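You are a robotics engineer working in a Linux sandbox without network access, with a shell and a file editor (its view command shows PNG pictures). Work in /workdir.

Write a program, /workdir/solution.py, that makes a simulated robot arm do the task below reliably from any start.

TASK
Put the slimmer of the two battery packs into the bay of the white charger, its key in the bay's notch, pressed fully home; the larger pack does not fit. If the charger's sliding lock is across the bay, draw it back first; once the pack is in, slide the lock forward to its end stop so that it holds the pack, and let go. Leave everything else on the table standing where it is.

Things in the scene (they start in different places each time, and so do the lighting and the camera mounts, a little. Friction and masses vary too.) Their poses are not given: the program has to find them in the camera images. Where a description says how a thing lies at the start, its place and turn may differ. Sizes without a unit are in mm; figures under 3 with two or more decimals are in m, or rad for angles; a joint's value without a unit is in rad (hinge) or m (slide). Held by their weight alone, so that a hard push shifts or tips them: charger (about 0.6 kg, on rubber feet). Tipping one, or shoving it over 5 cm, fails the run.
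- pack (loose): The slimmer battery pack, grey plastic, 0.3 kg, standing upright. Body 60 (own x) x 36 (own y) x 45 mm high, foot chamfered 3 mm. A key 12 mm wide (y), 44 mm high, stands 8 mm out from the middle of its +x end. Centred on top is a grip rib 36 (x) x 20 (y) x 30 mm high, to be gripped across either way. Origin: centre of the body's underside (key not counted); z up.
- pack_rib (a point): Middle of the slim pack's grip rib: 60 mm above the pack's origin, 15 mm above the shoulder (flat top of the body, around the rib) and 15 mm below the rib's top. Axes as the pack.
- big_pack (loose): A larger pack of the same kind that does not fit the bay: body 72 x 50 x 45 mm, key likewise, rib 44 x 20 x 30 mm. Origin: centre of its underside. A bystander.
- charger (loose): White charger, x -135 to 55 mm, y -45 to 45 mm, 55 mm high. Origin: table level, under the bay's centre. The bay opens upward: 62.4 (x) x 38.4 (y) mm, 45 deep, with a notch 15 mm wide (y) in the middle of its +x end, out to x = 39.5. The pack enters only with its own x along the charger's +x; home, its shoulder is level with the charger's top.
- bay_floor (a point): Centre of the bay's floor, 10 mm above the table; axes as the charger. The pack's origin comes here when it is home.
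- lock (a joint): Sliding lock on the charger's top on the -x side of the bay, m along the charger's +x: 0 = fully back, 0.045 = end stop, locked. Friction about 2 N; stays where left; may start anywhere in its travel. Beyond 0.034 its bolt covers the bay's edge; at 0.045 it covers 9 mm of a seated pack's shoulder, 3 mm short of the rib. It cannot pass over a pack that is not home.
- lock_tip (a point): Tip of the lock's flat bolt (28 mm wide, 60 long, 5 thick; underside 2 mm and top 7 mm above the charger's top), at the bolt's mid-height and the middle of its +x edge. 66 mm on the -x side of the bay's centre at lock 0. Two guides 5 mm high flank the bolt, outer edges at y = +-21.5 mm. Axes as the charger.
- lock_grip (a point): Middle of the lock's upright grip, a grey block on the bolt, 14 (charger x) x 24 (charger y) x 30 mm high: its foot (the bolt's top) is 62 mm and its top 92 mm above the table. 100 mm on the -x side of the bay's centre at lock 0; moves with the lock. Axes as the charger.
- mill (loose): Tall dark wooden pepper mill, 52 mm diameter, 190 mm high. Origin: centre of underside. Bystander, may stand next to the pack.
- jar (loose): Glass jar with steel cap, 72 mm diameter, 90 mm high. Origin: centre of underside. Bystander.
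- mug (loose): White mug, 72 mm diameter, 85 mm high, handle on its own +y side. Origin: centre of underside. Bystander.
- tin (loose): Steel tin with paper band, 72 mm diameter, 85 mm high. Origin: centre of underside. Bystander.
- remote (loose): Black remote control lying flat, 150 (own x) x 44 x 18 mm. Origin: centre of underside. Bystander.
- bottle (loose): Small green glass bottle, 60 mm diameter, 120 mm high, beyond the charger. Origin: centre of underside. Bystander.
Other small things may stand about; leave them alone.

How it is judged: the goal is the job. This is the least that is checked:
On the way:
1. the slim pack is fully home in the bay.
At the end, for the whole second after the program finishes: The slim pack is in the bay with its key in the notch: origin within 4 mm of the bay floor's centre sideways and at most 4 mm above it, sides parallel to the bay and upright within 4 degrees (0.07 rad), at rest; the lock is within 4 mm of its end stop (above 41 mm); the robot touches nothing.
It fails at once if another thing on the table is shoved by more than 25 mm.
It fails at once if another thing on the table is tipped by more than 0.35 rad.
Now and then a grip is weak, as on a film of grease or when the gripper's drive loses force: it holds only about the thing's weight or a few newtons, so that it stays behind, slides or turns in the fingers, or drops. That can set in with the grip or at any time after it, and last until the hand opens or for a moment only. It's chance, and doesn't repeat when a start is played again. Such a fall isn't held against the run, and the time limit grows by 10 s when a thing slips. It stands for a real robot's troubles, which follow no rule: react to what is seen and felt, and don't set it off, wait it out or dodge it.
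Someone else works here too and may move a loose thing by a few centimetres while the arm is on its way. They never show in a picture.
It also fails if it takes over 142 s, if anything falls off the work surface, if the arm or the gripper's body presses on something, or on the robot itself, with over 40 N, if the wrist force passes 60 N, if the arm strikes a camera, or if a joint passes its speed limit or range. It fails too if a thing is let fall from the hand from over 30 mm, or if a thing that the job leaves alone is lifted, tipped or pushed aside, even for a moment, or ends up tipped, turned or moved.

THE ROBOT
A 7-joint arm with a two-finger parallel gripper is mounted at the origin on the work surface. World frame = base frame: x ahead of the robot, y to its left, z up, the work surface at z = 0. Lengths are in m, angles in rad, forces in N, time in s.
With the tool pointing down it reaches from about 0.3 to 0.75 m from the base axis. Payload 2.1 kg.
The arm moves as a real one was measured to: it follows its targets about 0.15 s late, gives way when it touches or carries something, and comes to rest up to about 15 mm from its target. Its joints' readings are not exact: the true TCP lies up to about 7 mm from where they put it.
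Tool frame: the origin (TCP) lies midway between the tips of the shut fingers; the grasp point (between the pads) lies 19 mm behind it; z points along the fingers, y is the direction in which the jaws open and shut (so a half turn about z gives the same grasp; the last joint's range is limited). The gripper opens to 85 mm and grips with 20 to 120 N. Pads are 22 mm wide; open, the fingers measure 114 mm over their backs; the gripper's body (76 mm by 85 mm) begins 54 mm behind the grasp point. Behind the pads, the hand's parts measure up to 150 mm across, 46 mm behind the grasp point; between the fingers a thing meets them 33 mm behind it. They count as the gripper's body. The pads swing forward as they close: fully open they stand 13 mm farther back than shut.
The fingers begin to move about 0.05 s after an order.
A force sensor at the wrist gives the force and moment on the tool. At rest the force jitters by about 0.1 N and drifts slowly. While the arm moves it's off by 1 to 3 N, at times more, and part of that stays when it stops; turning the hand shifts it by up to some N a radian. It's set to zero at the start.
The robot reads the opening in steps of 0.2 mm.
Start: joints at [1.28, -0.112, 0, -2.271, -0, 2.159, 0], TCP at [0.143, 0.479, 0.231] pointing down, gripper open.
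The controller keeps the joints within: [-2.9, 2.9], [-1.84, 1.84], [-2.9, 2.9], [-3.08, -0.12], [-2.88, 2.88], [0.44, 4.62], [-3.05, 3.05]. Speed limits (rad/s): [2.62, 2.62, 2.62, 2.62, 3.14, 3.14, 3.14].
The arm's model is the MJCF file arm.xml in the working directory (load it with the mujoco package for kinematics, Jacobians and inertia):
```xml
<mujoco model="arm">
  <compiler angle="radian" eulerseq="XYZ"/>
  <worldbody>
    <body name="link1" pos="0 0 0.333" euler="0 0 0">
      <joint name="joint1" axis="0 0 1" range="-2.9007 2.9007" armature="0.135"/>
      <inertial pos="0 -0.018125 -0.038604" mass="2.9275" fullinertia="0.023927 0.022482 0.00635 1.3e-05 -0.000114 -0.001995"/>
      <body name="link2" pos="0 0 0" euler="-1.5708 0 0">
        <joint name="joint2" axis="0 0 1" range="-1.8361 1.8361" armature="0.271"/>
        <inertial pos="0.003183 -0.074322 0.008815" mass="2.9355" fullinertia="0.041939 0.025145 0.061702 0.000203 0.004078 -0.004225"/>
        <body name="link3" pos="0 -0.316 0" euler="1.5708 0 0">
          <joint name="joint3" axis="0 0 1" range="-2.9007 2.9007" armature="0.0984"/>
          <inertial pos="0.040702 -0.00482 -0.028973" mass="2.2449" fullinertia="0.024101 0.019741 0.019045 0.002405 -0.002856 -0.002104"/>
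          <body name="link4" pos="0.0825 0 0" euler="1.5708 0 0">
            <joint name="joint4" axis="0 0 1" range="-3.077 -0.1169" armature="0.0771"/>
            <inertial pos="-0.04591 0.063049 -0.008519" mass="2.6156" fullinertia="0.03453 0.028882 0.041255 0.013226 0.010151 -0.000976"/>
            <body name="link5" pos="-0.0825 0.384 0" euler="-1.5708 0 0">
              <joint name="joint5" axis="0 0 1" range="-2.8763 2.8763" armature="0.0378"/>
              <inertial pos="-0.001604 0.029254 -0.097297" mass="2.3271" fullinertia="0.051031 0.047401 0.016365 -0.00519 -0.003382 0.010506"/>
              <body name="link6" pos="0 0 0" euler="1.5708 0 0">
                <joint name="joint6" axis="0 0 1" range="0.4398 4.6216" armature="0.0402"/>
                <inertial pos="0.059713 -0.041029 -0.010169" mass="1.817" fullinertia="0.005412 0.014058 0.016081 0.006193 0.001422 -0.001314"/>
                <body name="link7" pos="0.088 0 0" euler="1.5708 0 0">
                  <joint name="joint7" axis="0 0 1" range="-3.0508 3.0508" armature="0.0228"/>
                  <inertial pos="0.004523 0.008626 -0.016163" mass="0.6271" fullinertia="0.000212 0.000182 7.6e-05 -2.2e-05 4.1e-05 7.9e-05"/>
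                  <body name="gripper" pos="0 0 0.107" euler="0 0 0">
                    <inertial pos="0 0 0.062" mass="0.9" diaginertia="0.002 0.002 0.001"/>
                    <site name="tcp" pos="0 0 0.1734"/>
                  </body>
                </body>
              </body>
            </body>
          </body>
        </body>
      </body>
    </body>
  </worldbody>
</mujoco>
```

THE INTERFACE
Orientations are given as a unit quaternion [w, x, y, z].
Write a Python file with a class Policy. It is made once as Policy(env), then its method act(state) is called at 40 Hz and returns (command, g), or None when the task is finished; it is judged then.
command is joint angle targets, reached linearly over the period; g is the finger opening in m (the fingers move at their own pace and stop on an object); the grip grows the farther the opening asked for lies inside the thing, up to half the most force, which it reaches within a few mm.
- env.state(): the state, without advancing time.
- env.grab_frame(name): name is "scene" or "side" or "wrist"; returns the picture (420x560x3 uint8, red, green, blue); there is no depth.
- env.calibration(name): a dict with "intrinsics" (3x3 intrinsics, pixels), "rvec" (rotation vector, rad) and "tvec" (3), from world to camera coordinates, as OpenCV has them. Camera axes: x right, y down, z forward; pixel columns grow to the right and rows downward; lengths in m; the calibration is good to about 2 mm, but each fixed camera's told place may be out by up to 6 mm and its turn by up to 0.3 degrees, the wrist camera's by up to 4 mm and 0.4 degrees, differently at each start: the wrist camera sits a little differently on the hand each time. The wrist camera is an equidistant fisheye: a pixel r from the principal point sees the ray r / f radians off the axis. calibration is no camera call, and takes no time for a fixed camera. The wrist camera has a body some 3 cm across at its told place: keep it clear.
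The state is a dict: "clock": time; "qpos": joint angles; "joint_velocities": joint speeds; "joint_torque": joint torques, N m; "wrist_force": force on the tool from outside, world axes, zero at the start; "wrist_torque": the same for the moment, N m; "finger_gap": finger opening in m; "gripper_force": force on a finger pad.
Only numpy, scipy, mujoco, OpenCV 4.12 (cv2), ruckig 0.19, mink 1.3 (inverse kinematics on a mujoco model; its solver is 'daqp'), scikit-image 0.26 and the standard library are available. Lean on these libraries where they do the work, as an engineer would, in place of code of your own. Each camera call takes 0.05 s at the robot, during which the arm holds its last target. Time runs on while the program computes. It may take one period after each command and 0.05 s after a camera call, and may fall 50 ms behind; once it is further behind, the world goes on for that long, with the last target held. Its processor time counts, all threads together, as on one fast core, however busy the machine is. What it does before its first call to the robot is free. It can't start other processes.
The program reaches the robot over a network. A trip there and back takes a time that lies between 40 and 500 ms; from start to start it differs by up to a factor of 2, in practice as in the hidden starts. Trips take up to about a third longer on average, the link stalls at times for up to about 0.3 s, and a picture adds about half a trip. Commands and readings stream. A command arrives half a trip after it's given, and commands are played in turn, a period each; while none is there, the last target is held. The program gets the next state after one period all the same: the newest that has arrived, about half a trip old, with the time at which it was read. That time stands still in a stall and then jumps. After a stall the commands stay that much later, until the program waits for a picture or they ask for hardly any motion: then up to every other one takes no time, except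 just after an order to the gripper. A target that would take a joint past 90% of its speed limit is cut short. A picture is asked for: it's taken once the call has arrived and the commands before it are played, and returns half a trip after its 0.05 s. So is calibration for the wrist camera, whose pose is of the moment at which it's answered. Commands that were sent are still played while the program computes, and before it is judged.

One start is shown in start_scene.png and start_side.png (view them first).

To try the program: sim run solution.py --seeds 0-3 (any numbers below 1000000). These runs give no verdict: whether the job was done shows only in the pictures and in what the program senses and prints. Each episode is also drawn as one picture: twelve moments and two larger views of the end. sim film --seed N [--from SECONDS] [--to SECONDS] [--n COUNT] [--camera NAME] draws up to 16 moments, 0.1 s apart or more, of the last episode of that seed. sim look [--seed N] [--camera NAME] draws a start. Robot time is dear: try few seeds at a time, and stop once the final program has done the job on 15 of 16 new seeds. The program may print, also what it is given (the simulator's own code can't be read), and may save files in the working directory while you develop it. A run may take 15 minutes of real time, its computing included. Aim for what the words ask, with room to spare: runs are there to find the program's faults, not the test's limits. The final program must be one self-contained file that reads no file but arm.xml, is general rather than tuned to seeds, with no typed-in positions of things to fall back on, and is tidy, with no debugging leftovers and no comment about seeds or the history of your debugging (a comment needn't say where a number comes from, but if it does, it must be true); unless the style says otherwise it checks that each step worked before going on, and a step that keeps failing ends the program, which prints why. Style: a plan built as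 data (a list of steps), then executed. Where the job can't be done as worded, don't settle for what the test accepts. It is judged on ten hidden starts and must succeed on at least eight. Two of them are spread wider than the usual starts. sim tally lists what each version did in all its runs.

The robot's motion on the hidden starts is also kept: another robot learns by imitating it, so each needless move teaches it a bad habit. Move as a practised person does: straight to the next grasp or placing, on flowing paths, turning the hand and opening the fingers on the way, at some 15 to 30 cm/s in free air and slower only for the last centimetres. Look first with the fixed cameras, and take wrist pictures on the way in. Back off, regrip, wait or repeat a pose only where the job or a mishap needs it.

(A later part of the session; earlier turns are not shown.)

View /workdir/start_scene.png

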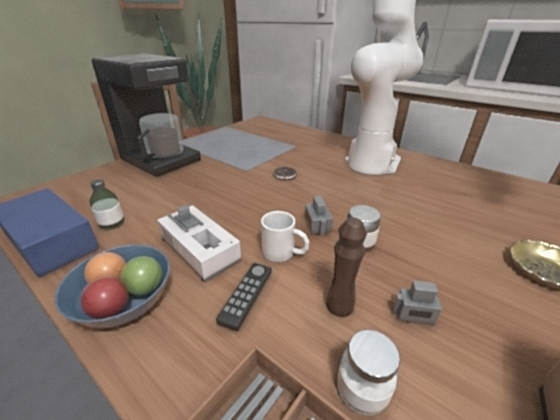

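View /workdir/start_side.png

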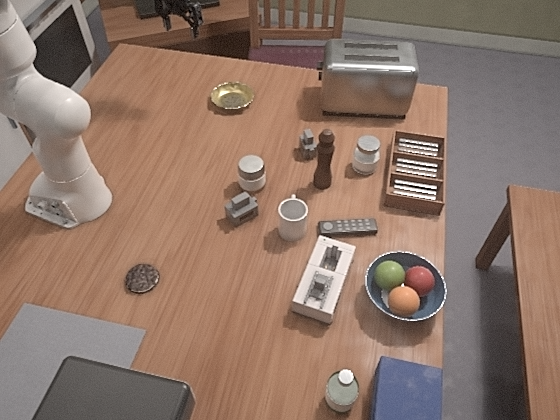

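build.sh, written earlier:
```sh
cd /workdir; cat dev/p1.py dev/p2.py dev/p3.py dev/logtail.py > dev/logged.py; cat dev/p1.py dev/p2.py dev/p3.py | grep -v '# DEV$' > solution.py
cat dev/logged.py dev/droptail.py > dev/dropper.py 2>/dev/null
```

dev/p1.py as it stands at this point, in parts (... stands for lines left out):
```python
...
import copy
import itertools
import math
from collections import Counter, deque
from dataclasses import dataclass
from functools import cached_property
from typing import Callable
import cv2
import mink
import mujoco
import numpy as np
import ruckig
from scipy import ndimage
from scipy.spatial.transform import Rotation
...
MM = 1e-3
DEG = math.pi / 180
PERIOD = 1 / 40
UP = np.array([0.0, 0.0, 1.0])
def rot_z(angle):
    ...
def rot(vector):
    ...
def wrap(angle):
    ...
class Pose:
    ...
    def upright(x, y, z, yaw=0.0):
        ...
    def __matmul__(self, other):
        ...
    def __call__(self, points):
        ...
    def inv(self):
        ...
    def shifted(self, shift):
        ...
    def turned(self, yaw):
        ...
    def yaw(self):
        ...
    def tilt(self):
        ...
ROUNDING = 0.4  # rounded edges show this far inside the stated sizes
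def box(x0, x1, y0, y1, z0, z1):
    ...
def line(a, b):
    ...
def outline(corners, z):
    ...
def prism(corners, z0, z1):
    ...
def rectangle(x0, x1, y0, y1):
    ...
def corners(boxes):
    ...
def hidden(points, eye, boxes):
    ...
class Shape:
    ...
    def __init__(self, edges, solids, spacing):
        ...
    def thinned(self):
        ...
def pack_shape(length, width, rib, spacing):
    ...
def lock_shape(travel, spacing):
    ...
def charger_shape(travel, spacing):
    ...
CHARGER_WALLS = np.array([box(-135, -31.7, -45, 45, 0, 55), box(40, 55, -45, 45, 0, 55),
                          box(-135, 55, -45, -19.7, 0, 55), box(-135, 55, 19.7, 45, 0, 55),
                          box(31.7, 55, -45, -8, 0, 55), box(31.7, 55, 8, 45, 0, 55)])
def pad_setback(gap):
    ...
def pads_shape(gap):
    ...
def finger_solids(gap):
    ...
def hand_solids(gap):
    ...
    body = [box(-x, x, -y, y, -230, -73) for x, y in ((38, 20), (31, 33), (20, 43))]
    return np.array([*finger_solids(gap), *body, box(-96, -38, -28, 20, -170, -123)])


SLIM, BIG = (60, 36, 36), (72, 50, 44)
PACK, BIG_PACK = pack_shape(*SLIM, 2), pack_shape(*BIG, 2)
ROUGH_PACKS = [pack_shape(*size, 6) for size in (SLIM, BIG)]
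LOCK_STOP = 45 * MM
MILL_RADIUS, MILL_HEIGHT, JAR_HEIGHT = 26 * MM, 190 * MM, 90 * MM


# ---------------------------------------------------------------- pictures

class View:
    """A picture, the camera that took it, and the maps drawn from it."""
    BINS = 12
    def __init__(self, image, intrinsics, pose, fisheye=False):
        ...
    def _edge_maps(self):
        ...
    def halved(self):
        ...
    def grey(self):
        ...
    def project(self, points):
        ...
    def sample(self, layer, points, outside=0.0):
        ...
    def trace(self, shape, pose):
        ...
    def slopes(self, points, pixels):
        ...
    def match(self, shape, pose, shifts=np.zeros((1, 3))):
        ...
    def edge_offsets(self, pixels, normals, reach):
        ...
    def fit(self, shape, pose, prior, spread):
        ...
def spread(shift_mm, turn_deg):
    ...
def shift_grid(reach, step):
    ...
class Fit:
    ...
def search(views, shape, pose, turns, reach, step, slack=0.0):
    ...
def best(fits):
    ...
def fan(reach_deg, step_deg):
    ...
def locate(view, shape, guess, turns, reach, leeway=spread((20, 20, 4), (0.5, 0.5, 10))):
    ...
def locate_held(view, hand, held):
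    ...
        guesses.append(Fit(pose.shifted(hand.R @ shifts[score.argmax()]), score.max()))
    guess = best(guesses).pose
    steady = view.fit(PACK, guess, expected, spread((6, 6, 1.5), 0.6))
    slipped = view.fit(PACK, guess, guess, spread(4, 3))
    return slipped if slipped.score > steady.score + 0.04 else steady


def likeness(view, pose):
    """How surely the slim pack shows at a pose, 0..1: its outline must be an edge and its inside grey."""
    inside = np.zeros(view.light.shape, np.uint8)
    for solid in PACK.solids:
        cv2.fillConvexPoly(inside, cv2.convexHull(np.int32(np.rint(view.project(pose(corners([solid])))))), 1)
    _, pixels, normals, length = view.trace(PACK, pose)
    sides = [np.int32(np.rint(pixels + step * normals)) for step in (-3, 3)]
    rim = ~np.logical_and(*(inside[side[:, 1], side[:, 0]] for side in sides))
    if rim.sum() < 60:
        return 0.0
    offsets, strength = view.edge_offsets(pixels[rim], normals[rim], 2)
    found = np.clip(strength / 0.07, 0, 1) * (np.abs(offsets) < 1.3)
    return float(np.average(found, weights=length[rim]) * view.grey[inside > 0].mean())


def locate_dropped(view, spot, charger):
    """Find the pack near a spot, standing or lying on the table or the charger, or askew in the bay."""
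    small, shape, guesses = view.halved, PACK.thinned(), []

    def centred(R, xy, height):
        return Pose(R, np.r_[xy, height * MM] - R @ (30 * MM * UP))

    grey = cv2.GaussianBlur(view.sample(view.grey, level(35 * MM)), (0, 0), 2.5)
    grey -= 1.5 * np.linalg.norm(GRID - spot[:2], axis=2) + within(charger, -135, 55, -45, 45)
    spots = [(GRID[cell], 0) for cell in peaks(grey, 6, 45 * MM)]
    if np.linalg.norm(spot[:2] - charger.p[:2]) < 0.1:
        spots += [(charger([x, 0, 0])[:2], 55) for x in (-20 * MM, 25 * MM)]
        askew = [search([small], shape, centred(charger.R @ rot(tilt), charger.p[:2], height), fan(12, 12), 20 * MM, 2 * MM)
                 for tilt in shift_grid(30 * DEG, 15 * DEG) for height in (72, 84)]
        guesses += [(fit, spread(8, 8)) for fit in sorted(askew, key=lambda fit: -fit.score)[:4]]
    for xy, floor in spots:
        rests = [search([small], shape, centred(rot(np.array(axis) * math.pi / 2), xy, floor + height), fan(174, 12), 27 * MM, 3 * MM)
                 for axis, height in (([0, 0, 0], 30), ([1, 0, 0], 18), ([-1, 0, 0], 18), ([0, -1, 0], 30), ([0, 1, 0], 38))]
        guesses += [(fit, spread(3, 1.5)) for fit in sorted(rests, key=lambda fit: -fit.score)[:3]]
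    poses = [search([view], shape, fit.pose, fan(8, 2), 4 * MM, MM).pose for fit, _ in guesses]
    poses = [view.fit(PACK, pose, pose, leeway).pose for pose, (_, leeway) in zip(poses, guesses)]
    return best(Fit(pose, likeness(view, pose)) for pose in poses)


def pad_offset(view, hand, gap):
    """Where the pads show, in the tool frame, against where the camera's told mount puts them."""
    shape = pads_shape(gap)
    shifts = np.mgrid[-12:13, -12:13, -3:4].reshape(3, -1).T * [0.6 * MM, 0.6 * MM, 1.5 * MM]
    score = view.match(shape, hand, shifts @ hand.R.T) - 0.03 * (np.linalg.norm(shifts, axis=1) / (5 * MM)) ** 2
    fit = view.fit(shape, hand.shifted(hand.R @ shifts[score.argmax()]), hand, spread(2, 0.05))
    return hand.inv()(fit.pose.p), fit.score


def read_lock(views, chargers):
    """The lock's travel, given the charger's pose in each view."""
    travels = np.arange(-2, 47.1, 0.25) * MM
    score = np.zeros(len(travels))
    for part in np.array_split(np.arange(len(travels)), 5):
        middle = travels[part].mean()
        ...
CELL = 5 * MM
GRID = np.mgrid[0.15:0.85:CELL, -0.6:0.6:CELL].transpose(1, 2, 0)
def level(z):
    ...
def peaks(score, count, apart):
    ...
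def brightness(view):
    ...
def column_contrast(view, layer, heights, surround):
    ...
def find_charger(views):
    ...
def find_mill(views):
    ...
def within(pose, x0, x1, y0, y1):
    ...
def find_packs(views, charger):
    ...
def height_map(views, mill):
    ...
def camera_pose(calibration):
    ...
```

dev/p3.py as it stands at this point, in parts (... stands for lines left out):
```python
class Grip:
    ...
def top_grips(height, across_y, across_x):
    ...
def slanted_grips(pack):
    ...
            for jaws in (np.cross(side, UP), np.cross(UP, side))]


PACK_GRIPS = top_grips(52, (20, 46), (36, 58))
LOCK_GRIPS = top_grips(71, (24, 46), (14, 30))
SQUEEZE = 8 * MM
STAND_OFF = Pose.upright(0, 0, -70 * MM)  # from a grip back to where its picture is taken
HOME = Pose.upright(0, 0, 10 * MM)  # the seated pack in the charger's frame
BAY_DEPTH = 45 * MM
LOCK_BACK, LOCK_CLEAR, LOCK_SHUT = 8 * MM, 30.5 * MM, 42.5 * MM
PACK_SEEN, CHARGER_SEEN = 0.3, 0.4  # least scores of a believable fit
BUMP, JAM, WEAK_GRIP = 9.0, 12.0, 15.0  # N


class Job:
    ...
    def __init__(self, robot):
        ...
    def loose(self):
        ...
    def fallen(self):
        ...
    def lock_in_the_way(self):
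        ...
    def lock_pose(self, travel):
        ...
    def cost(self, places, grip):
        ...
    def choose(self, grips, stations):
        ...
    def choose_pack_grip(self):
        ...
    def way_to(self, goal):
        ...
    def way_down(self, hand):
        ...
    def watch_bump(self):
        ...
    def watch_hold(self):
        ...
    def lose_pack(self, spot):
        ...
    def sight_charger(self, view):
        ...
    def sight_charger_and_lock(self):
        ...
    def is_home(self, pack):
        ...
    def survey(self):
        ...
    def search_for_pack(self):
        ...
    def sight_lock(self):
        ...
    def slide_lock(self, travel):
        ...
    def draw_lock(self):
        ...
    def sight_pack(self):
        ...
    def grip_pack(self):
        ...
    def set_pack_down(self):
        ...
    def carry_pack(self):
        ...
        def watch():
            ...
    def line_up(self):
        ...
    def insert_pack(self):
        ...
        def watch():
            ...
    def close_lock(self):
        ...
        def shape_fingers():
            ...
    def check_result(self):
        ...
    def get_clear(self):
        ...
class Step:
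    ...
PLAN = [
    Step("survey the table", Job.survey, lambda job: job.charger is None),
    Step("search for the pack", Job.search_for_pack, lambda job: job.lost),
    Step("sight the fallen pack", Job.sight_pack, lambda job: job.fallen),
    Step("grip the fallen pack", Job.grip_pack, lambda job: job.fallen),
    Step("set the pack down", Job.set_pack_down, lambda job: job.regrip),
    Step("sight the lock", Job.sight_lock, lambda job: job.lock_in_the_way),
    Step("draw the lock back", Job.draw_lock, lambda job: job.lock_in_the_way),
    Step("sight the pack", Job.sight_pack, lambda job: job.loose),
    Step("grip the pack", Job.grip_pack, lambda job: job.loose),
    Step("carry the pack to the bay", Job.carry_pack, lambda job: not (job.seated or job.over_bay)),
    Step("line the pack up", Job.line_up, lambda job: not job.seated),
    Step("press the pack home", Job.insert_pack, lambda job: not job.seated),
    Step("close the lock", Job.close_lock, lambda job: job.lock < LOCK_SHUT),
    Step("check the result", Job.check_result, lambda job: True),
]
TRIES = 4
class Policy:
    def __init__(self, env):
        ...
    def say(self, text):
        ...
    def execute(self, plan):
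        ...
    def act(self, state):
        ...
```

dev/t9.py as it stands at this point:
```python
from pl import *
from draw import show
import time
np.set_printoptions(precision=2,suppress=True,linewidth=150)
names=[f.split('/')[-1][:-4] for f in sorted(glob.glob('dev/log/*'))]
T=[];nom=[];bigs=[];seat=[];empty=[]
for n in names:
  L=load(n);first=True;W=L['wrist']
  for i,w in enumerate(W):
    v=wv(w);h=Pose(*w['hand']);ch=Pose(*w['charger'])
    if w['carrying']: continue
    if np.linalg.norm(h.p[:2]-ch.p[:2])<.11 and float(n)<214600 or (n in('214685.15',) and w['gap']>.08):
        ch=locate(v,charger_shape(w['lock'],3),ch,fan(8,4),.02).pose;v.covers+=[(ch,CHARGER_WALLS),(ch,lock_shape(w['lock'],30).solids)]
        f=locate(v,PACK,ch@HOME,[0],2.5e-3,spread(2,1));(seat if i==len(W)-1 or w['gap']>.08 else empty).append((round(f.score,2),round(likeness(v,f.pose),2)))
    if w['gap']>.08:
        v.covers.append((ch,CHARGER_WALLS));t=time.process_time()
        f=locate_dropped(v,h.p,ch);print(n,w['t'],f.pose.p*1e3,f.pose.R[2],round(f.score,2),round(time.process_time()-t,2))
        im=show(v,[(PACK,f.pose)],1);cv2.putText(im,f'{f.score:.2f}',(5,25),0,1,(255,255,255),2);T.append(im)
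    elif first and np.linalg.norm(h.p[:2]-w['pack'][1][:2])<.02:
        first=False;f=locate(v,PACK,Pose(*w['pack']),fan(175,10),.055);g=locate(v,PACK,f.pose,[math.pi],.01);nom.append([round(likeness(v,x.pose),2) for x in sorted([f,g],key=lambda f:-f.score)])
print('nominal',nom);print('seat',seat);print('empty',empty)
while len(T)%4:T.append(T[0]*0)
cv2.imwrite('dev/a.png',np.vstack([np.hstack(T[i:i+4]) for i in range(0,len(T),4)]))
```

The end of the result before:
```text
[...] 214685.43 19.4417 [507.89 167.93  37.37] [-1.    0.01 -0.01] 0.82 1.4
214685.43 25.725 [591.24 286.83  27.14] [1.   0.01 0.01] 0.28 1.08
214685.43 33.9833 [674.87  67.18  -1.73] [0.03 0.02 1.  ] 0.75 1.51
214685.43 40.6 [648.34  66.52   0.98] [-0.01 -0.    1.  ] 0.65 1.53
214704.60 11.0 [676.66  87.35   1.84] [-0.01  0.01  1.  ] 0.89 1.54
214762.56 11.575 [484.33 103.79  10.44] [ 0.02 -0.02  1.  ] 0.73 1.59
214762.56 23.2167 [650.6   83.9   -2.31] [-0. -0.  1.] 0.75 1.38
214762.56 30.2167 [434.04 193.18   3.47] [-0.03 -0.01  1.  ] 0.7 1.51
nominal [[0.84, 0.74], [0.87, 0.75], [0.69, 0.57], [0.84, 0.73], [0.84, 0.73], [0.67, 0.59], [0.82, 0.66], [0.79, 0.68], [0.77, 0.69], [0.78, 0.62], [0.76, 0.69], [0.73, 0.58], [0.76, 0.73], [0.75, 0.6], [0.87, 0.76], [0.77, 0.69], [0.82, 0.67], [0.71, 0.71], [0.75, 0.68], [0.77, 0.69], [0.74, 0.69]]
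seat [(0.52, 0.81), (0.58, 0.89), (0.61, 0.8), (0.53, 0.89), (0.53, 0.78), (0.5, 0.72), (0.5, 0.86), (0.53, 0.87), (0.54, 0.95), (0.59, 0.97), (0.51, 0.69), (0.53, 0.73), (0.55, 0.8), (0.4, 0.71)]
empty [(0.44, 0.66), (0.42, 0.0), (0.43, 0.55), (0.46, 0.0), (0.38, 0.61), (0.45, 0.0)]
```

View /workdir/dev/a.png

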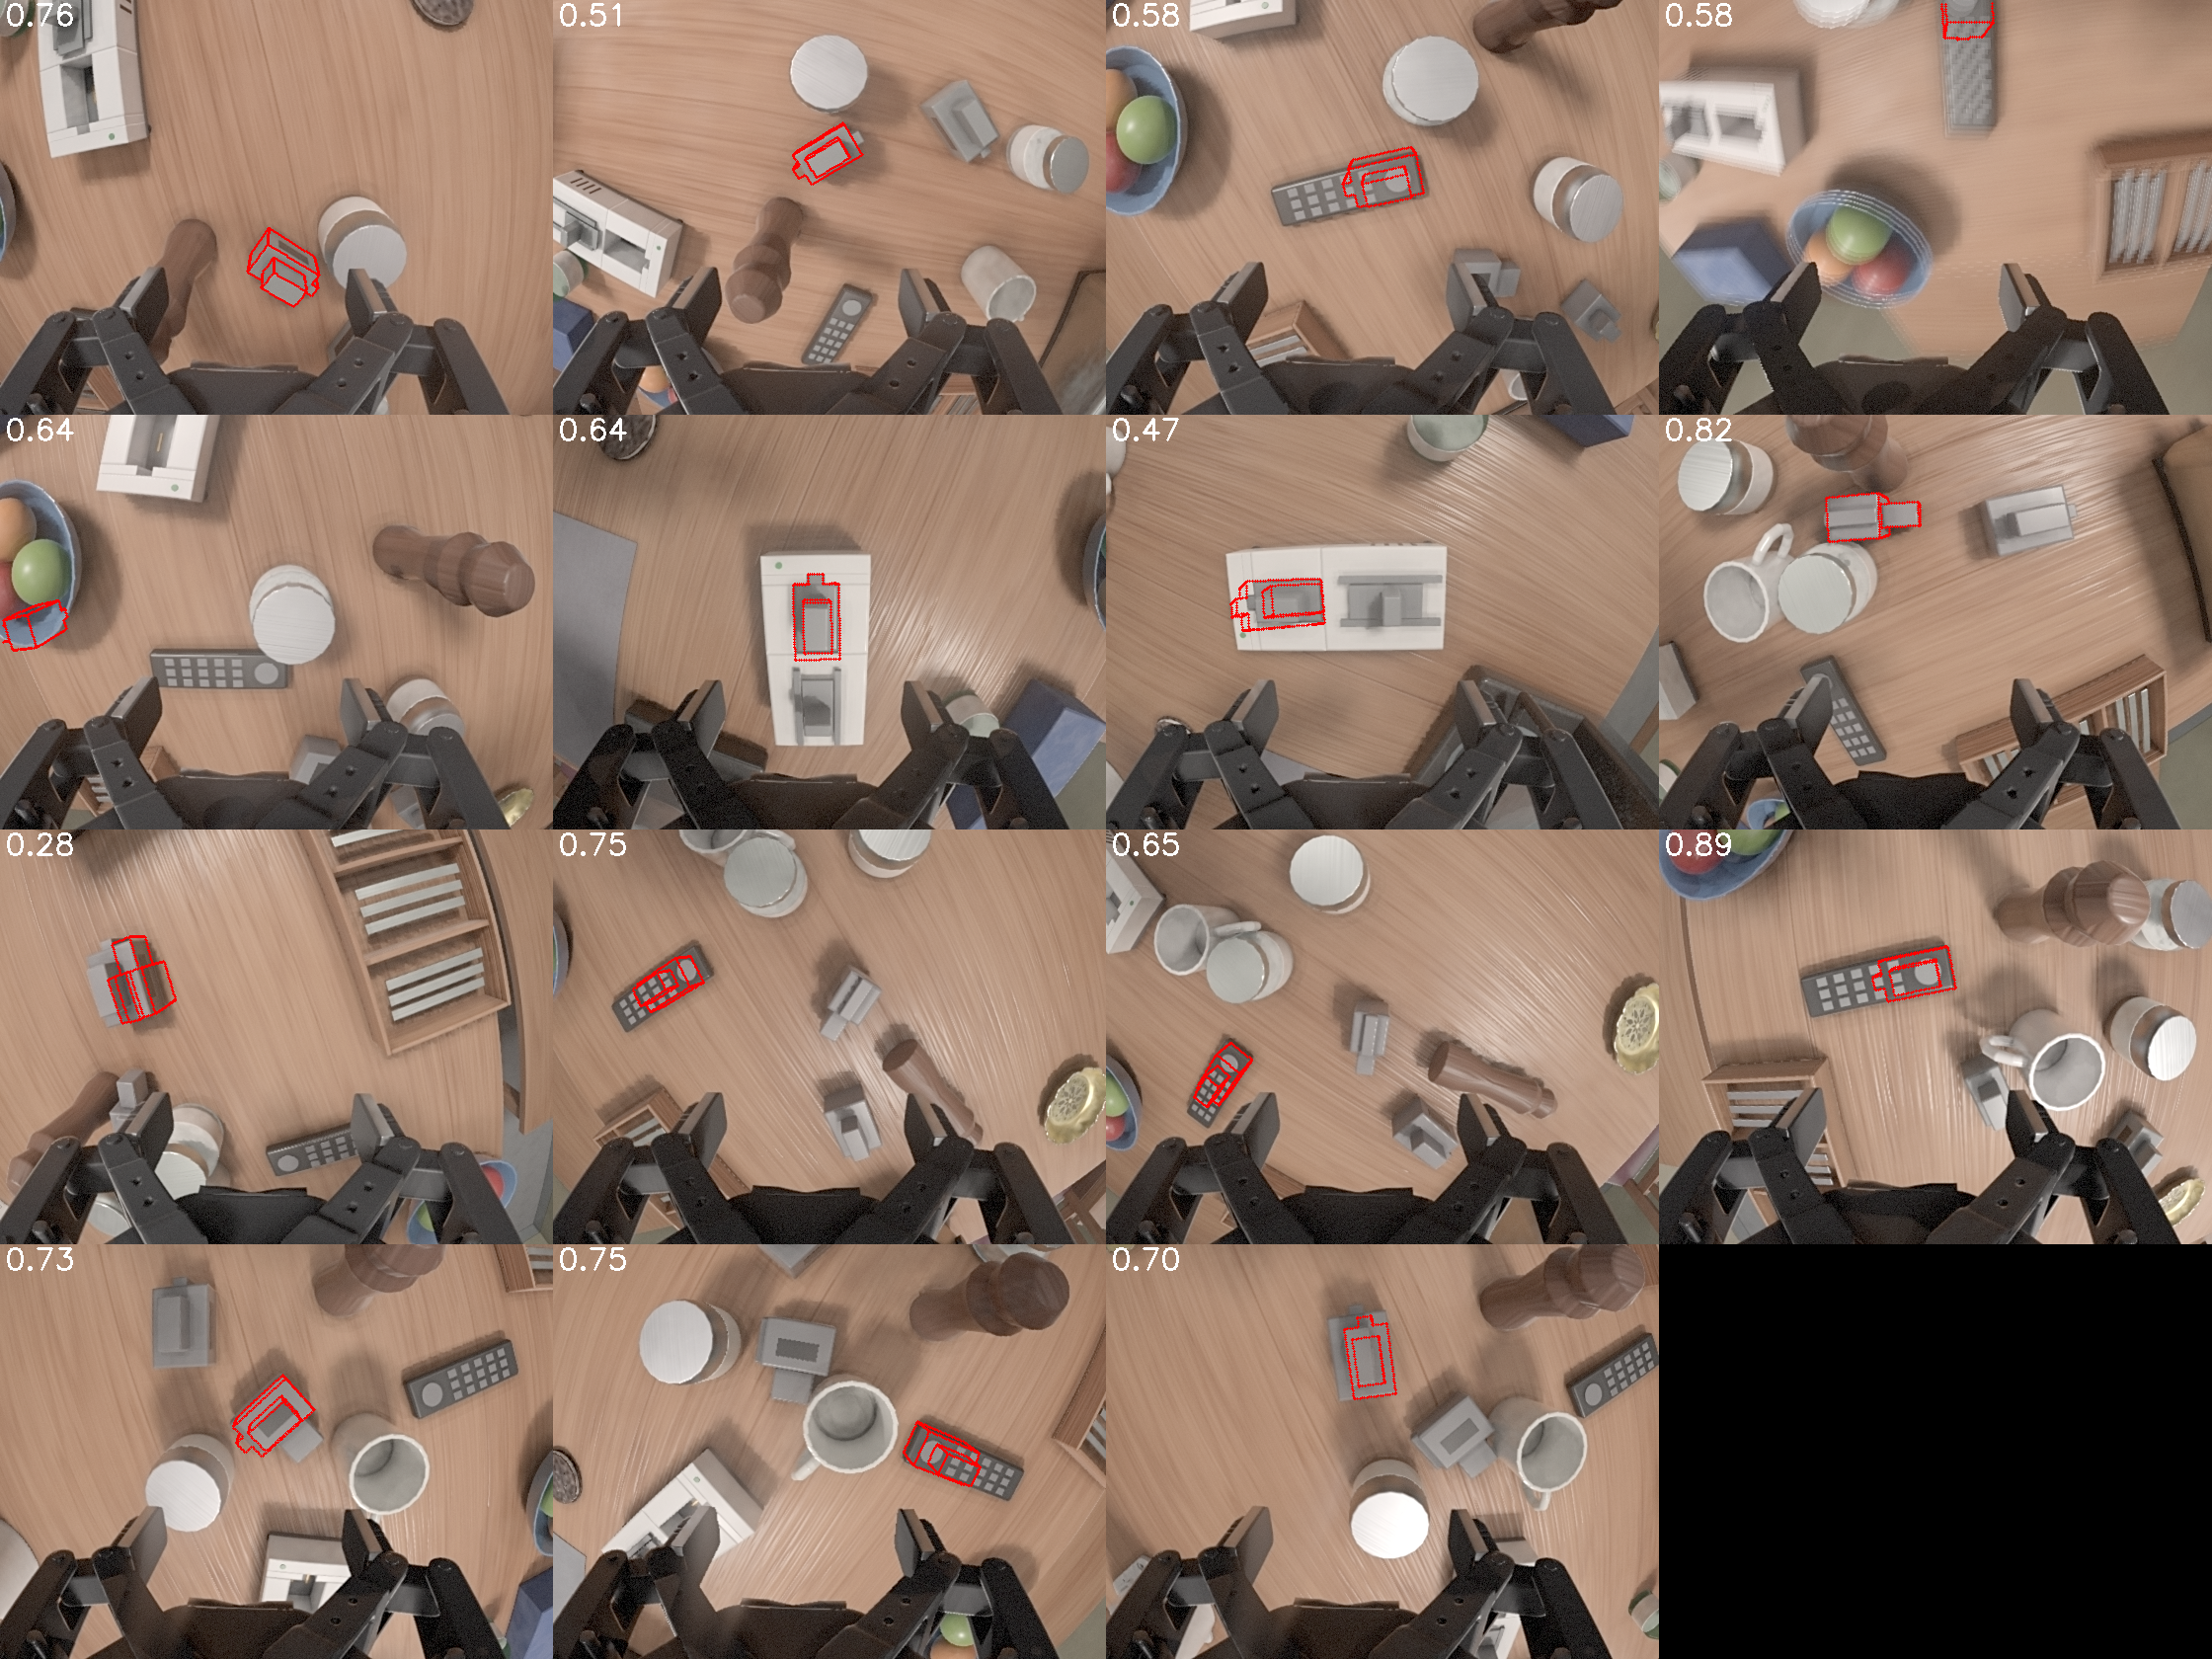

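```bash
cd /workdir; python - <<'E'
s=open('dev/p1.py').read()
a=s.index('def likeness');b=s.index('def pad_offset')
s=s[:a]+'''def likeness(view, pose):
    """How surely the slim pack shows at a pose, 0..1: its outline must be an edge with grey only inside."""
    inside = np.zeros(view.light.shape, np.uint8)
    for solid in PACK.solids:
        cv2.fillConvexPoly(inside, cv2.convexHull(np.int32(np.rint(view.project(pose(corners([solid])))))), 1)
    _, pixels, normals, length = view.trace(PACK, pose)
    sides = [tuple(np.int32(np.rint(pixels + step * normals)).T[::-1]) for step in (-3, 3)]
    rim = ~np.logical_and(inside[sides[0]], inside[sides[1]])
    if rim.sum() < 60:
        return 0.0
    beyond = np.where(inside[sides[0]], view.grey[sides[1]], view.grey[sides[0]])[rim]
    offsets, strength = view.edge_offsets(pixels[rim], normals[rim], 2)
    found = np.clip(strength / 0.05, 0, 1) * (np.abs(offsets) < 1.5) * (1 - 0.7 * beyond)
    return float(np.average(found, weights=length[rim]) * np.clip(view.grey[inside > 0].mean() / 0.85, 0, 1))


def locate_dropped(view, spot, charger, taken):
    """Find the pack near a spot: standing or lying on the table or the charger, or in the bay.

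    The cells marked taken held other things before the pack fell.
    """
    small, shape, middle = view.halved, PACK.thinned(), 30 * MM * UP

    def centred(R, xy, height):
        return Pose(R, np.r_[xy, height * MM] - R @ middle)

    def judged(pose, leeway, doubt):
        pose = search([view], shape, pose, fan(8, 2), 4 * MM, MM).pose
        pose = view.fit(PACK, pose, pose, leeway).pose
        under = np.linalg.norm(GRID - pose(middle)[:2], axis=2) < 20 * MM
        return Fit(pose, likeness(view, pose) - doubt - 0.4 * taken[under].sum() / max(under.sum(), 1))

    grey = cv2.GaussianBlur(view.sample(view.grey, level(35 * MM)) - 0.5 * taken, (0, 0), 2.5)
    grey -= 2 * np.linalg.norm(GRID - spot[:2], axis=2) + within(charger, -135, 55, -45, 45)
    spots, fits = [(GRID[cell], 0) for cell in peaks(grey, 4, 45 * MM)], []
    if np.linalg.norm(spot[:2] - charger.p[:2]) < 0.1:
        spots += [(charger([x, 0, 0])[:2], 55) for x in (-20 * MM, 25 * MM)]
        fits.append(Fit(charger @ HOME, judged(charger @ HOME, spread(2, 1), 0.1).score))
        askew = [search([small], shape, centred(charger.R @ rot(tilt), charger.p[:2], 78), fan(12, 12), 20 * MM, 2 * MM)
                 for tilt in shift_grid(30 * DEG, 15 * DEG)]
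        fits += [judged(fit.pose, spread(8, 8), 0.2) for fit in sorted(askew, key=lambda fit: -fit.score)[:3]]
    for (xy, floor), (axis, height) in itertools.product(spots, RESTS):
        guess = centred(rot(np.array(axis) * math.pi / 2), xy, floor + height)
        pose = search([small], shape, guess, fan(174, 12), 27 * MM, 3 * MM).pose
        fits += [judged(pose.turned(turn), spread(3, 2), 0.15 * bool(floor)) for turn in ((0,) if any(axis) else (0, math.pi))]
    return best(fits)


'''+s[b:]
s=s.replace("LOCK_STOP = 45 * MM\n","""# How the pack can rest: the axis of its quarter turn from upright, and the height of its middle.
RESTS = [([0, 0, 0], 30), ([1, 0, 0], 18), ([-1, 0, 0], 18), ([0, -1, 0], 30), ([0, 1, 0], 38)]
HOME = Pose.upright(0, 0, 10 * MM)  # the seated pack in the charger's frame
LOCK_STOP = 45 * MM
""")
open('dev/p1.py','w').write(s)
s=open('dev/p3.py').read().replace("HOME = Pose.upright(0, 0, 10 * MM)  # the seated pack in the charger's frame\n","")
open('dev/p3.py','w').write(s)
s=open('dev/t9.py').read()
s=s.replace("        f=locate_dropped(v,h.p,ch)","""        V=[View(im,np.c_[f*np.eye(2),c],Pose(R,p)) for im,f,c,R,p in L['fixed'][0]];c0=find_charger(V)[0].pose;H=height_map(V,find_mill(V));H[within(c0,-150,70,-57,57)|within(find_packs(V,c0)[0].pose,-42,46,-32,32)]=0
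        if n=='214685.15': ch=locate(v,charger_shape(w['lock'],3),ch,fan(8,4),.03).pose
        t=time.process_time();f=locate_dropped(v,h.p,ch,np.float32(H>0))""").replace("if n in('214685.15',) and","if n in('214685.15',) and")
open('dev/t9.py','w').write(s)
E
sh dev/build.sh; OMP_NUM_THREADS=1 python dev/t9.py
```

View /workdir/dev/a.png

```text
214655.48 11.2917 [475.73  57.24  -0.74] [ 0.01 -0.    1.  ] 0.96 0.86
214655.48 17.9917 [475.73  58.26  -0.4 ] [-0.01 -0.02  1.  ] 0.7 1.03
214669.83 11.675 [618.13 208.87  20.51] [ 0.01 -1.   -0.02] 0.9 1.35
214669.83 18.2917 [613.32 193.43   1.28] [-0.01  0.02  1.  ] 0.52 1.39
214669.83 24.125 [618.35 208.93  18.76] [-0.01  1.   -0.01] 0.58 0.93
214685.15 23.6 [ 519.99 -299.68   10.13] [0.01 0.01 1.  ] 0.5 2.46
214685.15 36.525 [ 535.05 -299.2     9.69] [0.   0.01 1.  ] 0.44 2.43
214685.43 19.4417 [507.84 167.93  37.49] [-1.    0.01 -0.01] 0.62 1.15
214685.43 25.725 [642.63 112.18  35.98] [-1.    0.02 -0.03] 0.24 0.65
214685.43 33.9833 [566.77 -29.13  30.35] [ 1.   -0.02  0.01] 0.68 0.92
214685.43 40.6 [468.2  164.28  31.51] [-1.   -0.   -0.02] 0.58 1.02
214704.60 11.0 [616.27 209.67  -2.7 ] [-0.01 -0.01  1.  ] 0.56 1.33
214762.56 11.575 [474.65 122.04  13.32] [-0.04  1.    0.05] 0.71 1.12
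214762.56 23.2167 [472.47 126.57  20.32] [ 0.    1.   -0.02] 0.67 1.15
214762.56 30.2167 [474.72 126.45  15.59] [-0.03  1.    0.03] 0.61 1.49
nominal [[0.96, 0.85], [0.97, 0.82], [0.84, 0.71], [0.96, 0.86], [0.93, 0.76], [0.84, 0.75], [0.97, 0.8], [0.88, 0.76], [0.93, 0.84], [0.91, 0.75], [0.92, 0.84], [0.94, 0.78], [0.89, 0.84], [0.91, 0.74], [0.98, 0.85], [0.9, 0.82], [0.95, 0.81], [0.91, 0.87], [0.92, 0.85], [0.84, 0.79], [0.9, 0.82]]
seat [(0.52, 0.64), (0.58, 0.6), (0.61, 0.71), (0.53, 0.49), (0.53, 0.69), (0.5, 0.57), (0.5, 0.7), (0.53, 0.68), (0.54, 0.55), (0.59, 0.46), (0.51, 0.48), (0.53, 0.72), (0.55, 0.58), (0.4, 0.52)]
empty [(0.44, 0.6), (0.42, 0.0), (0.43, 0.49), (0.46, 0.0), (0.38, 0.61), (0.45, 0.0)]
```

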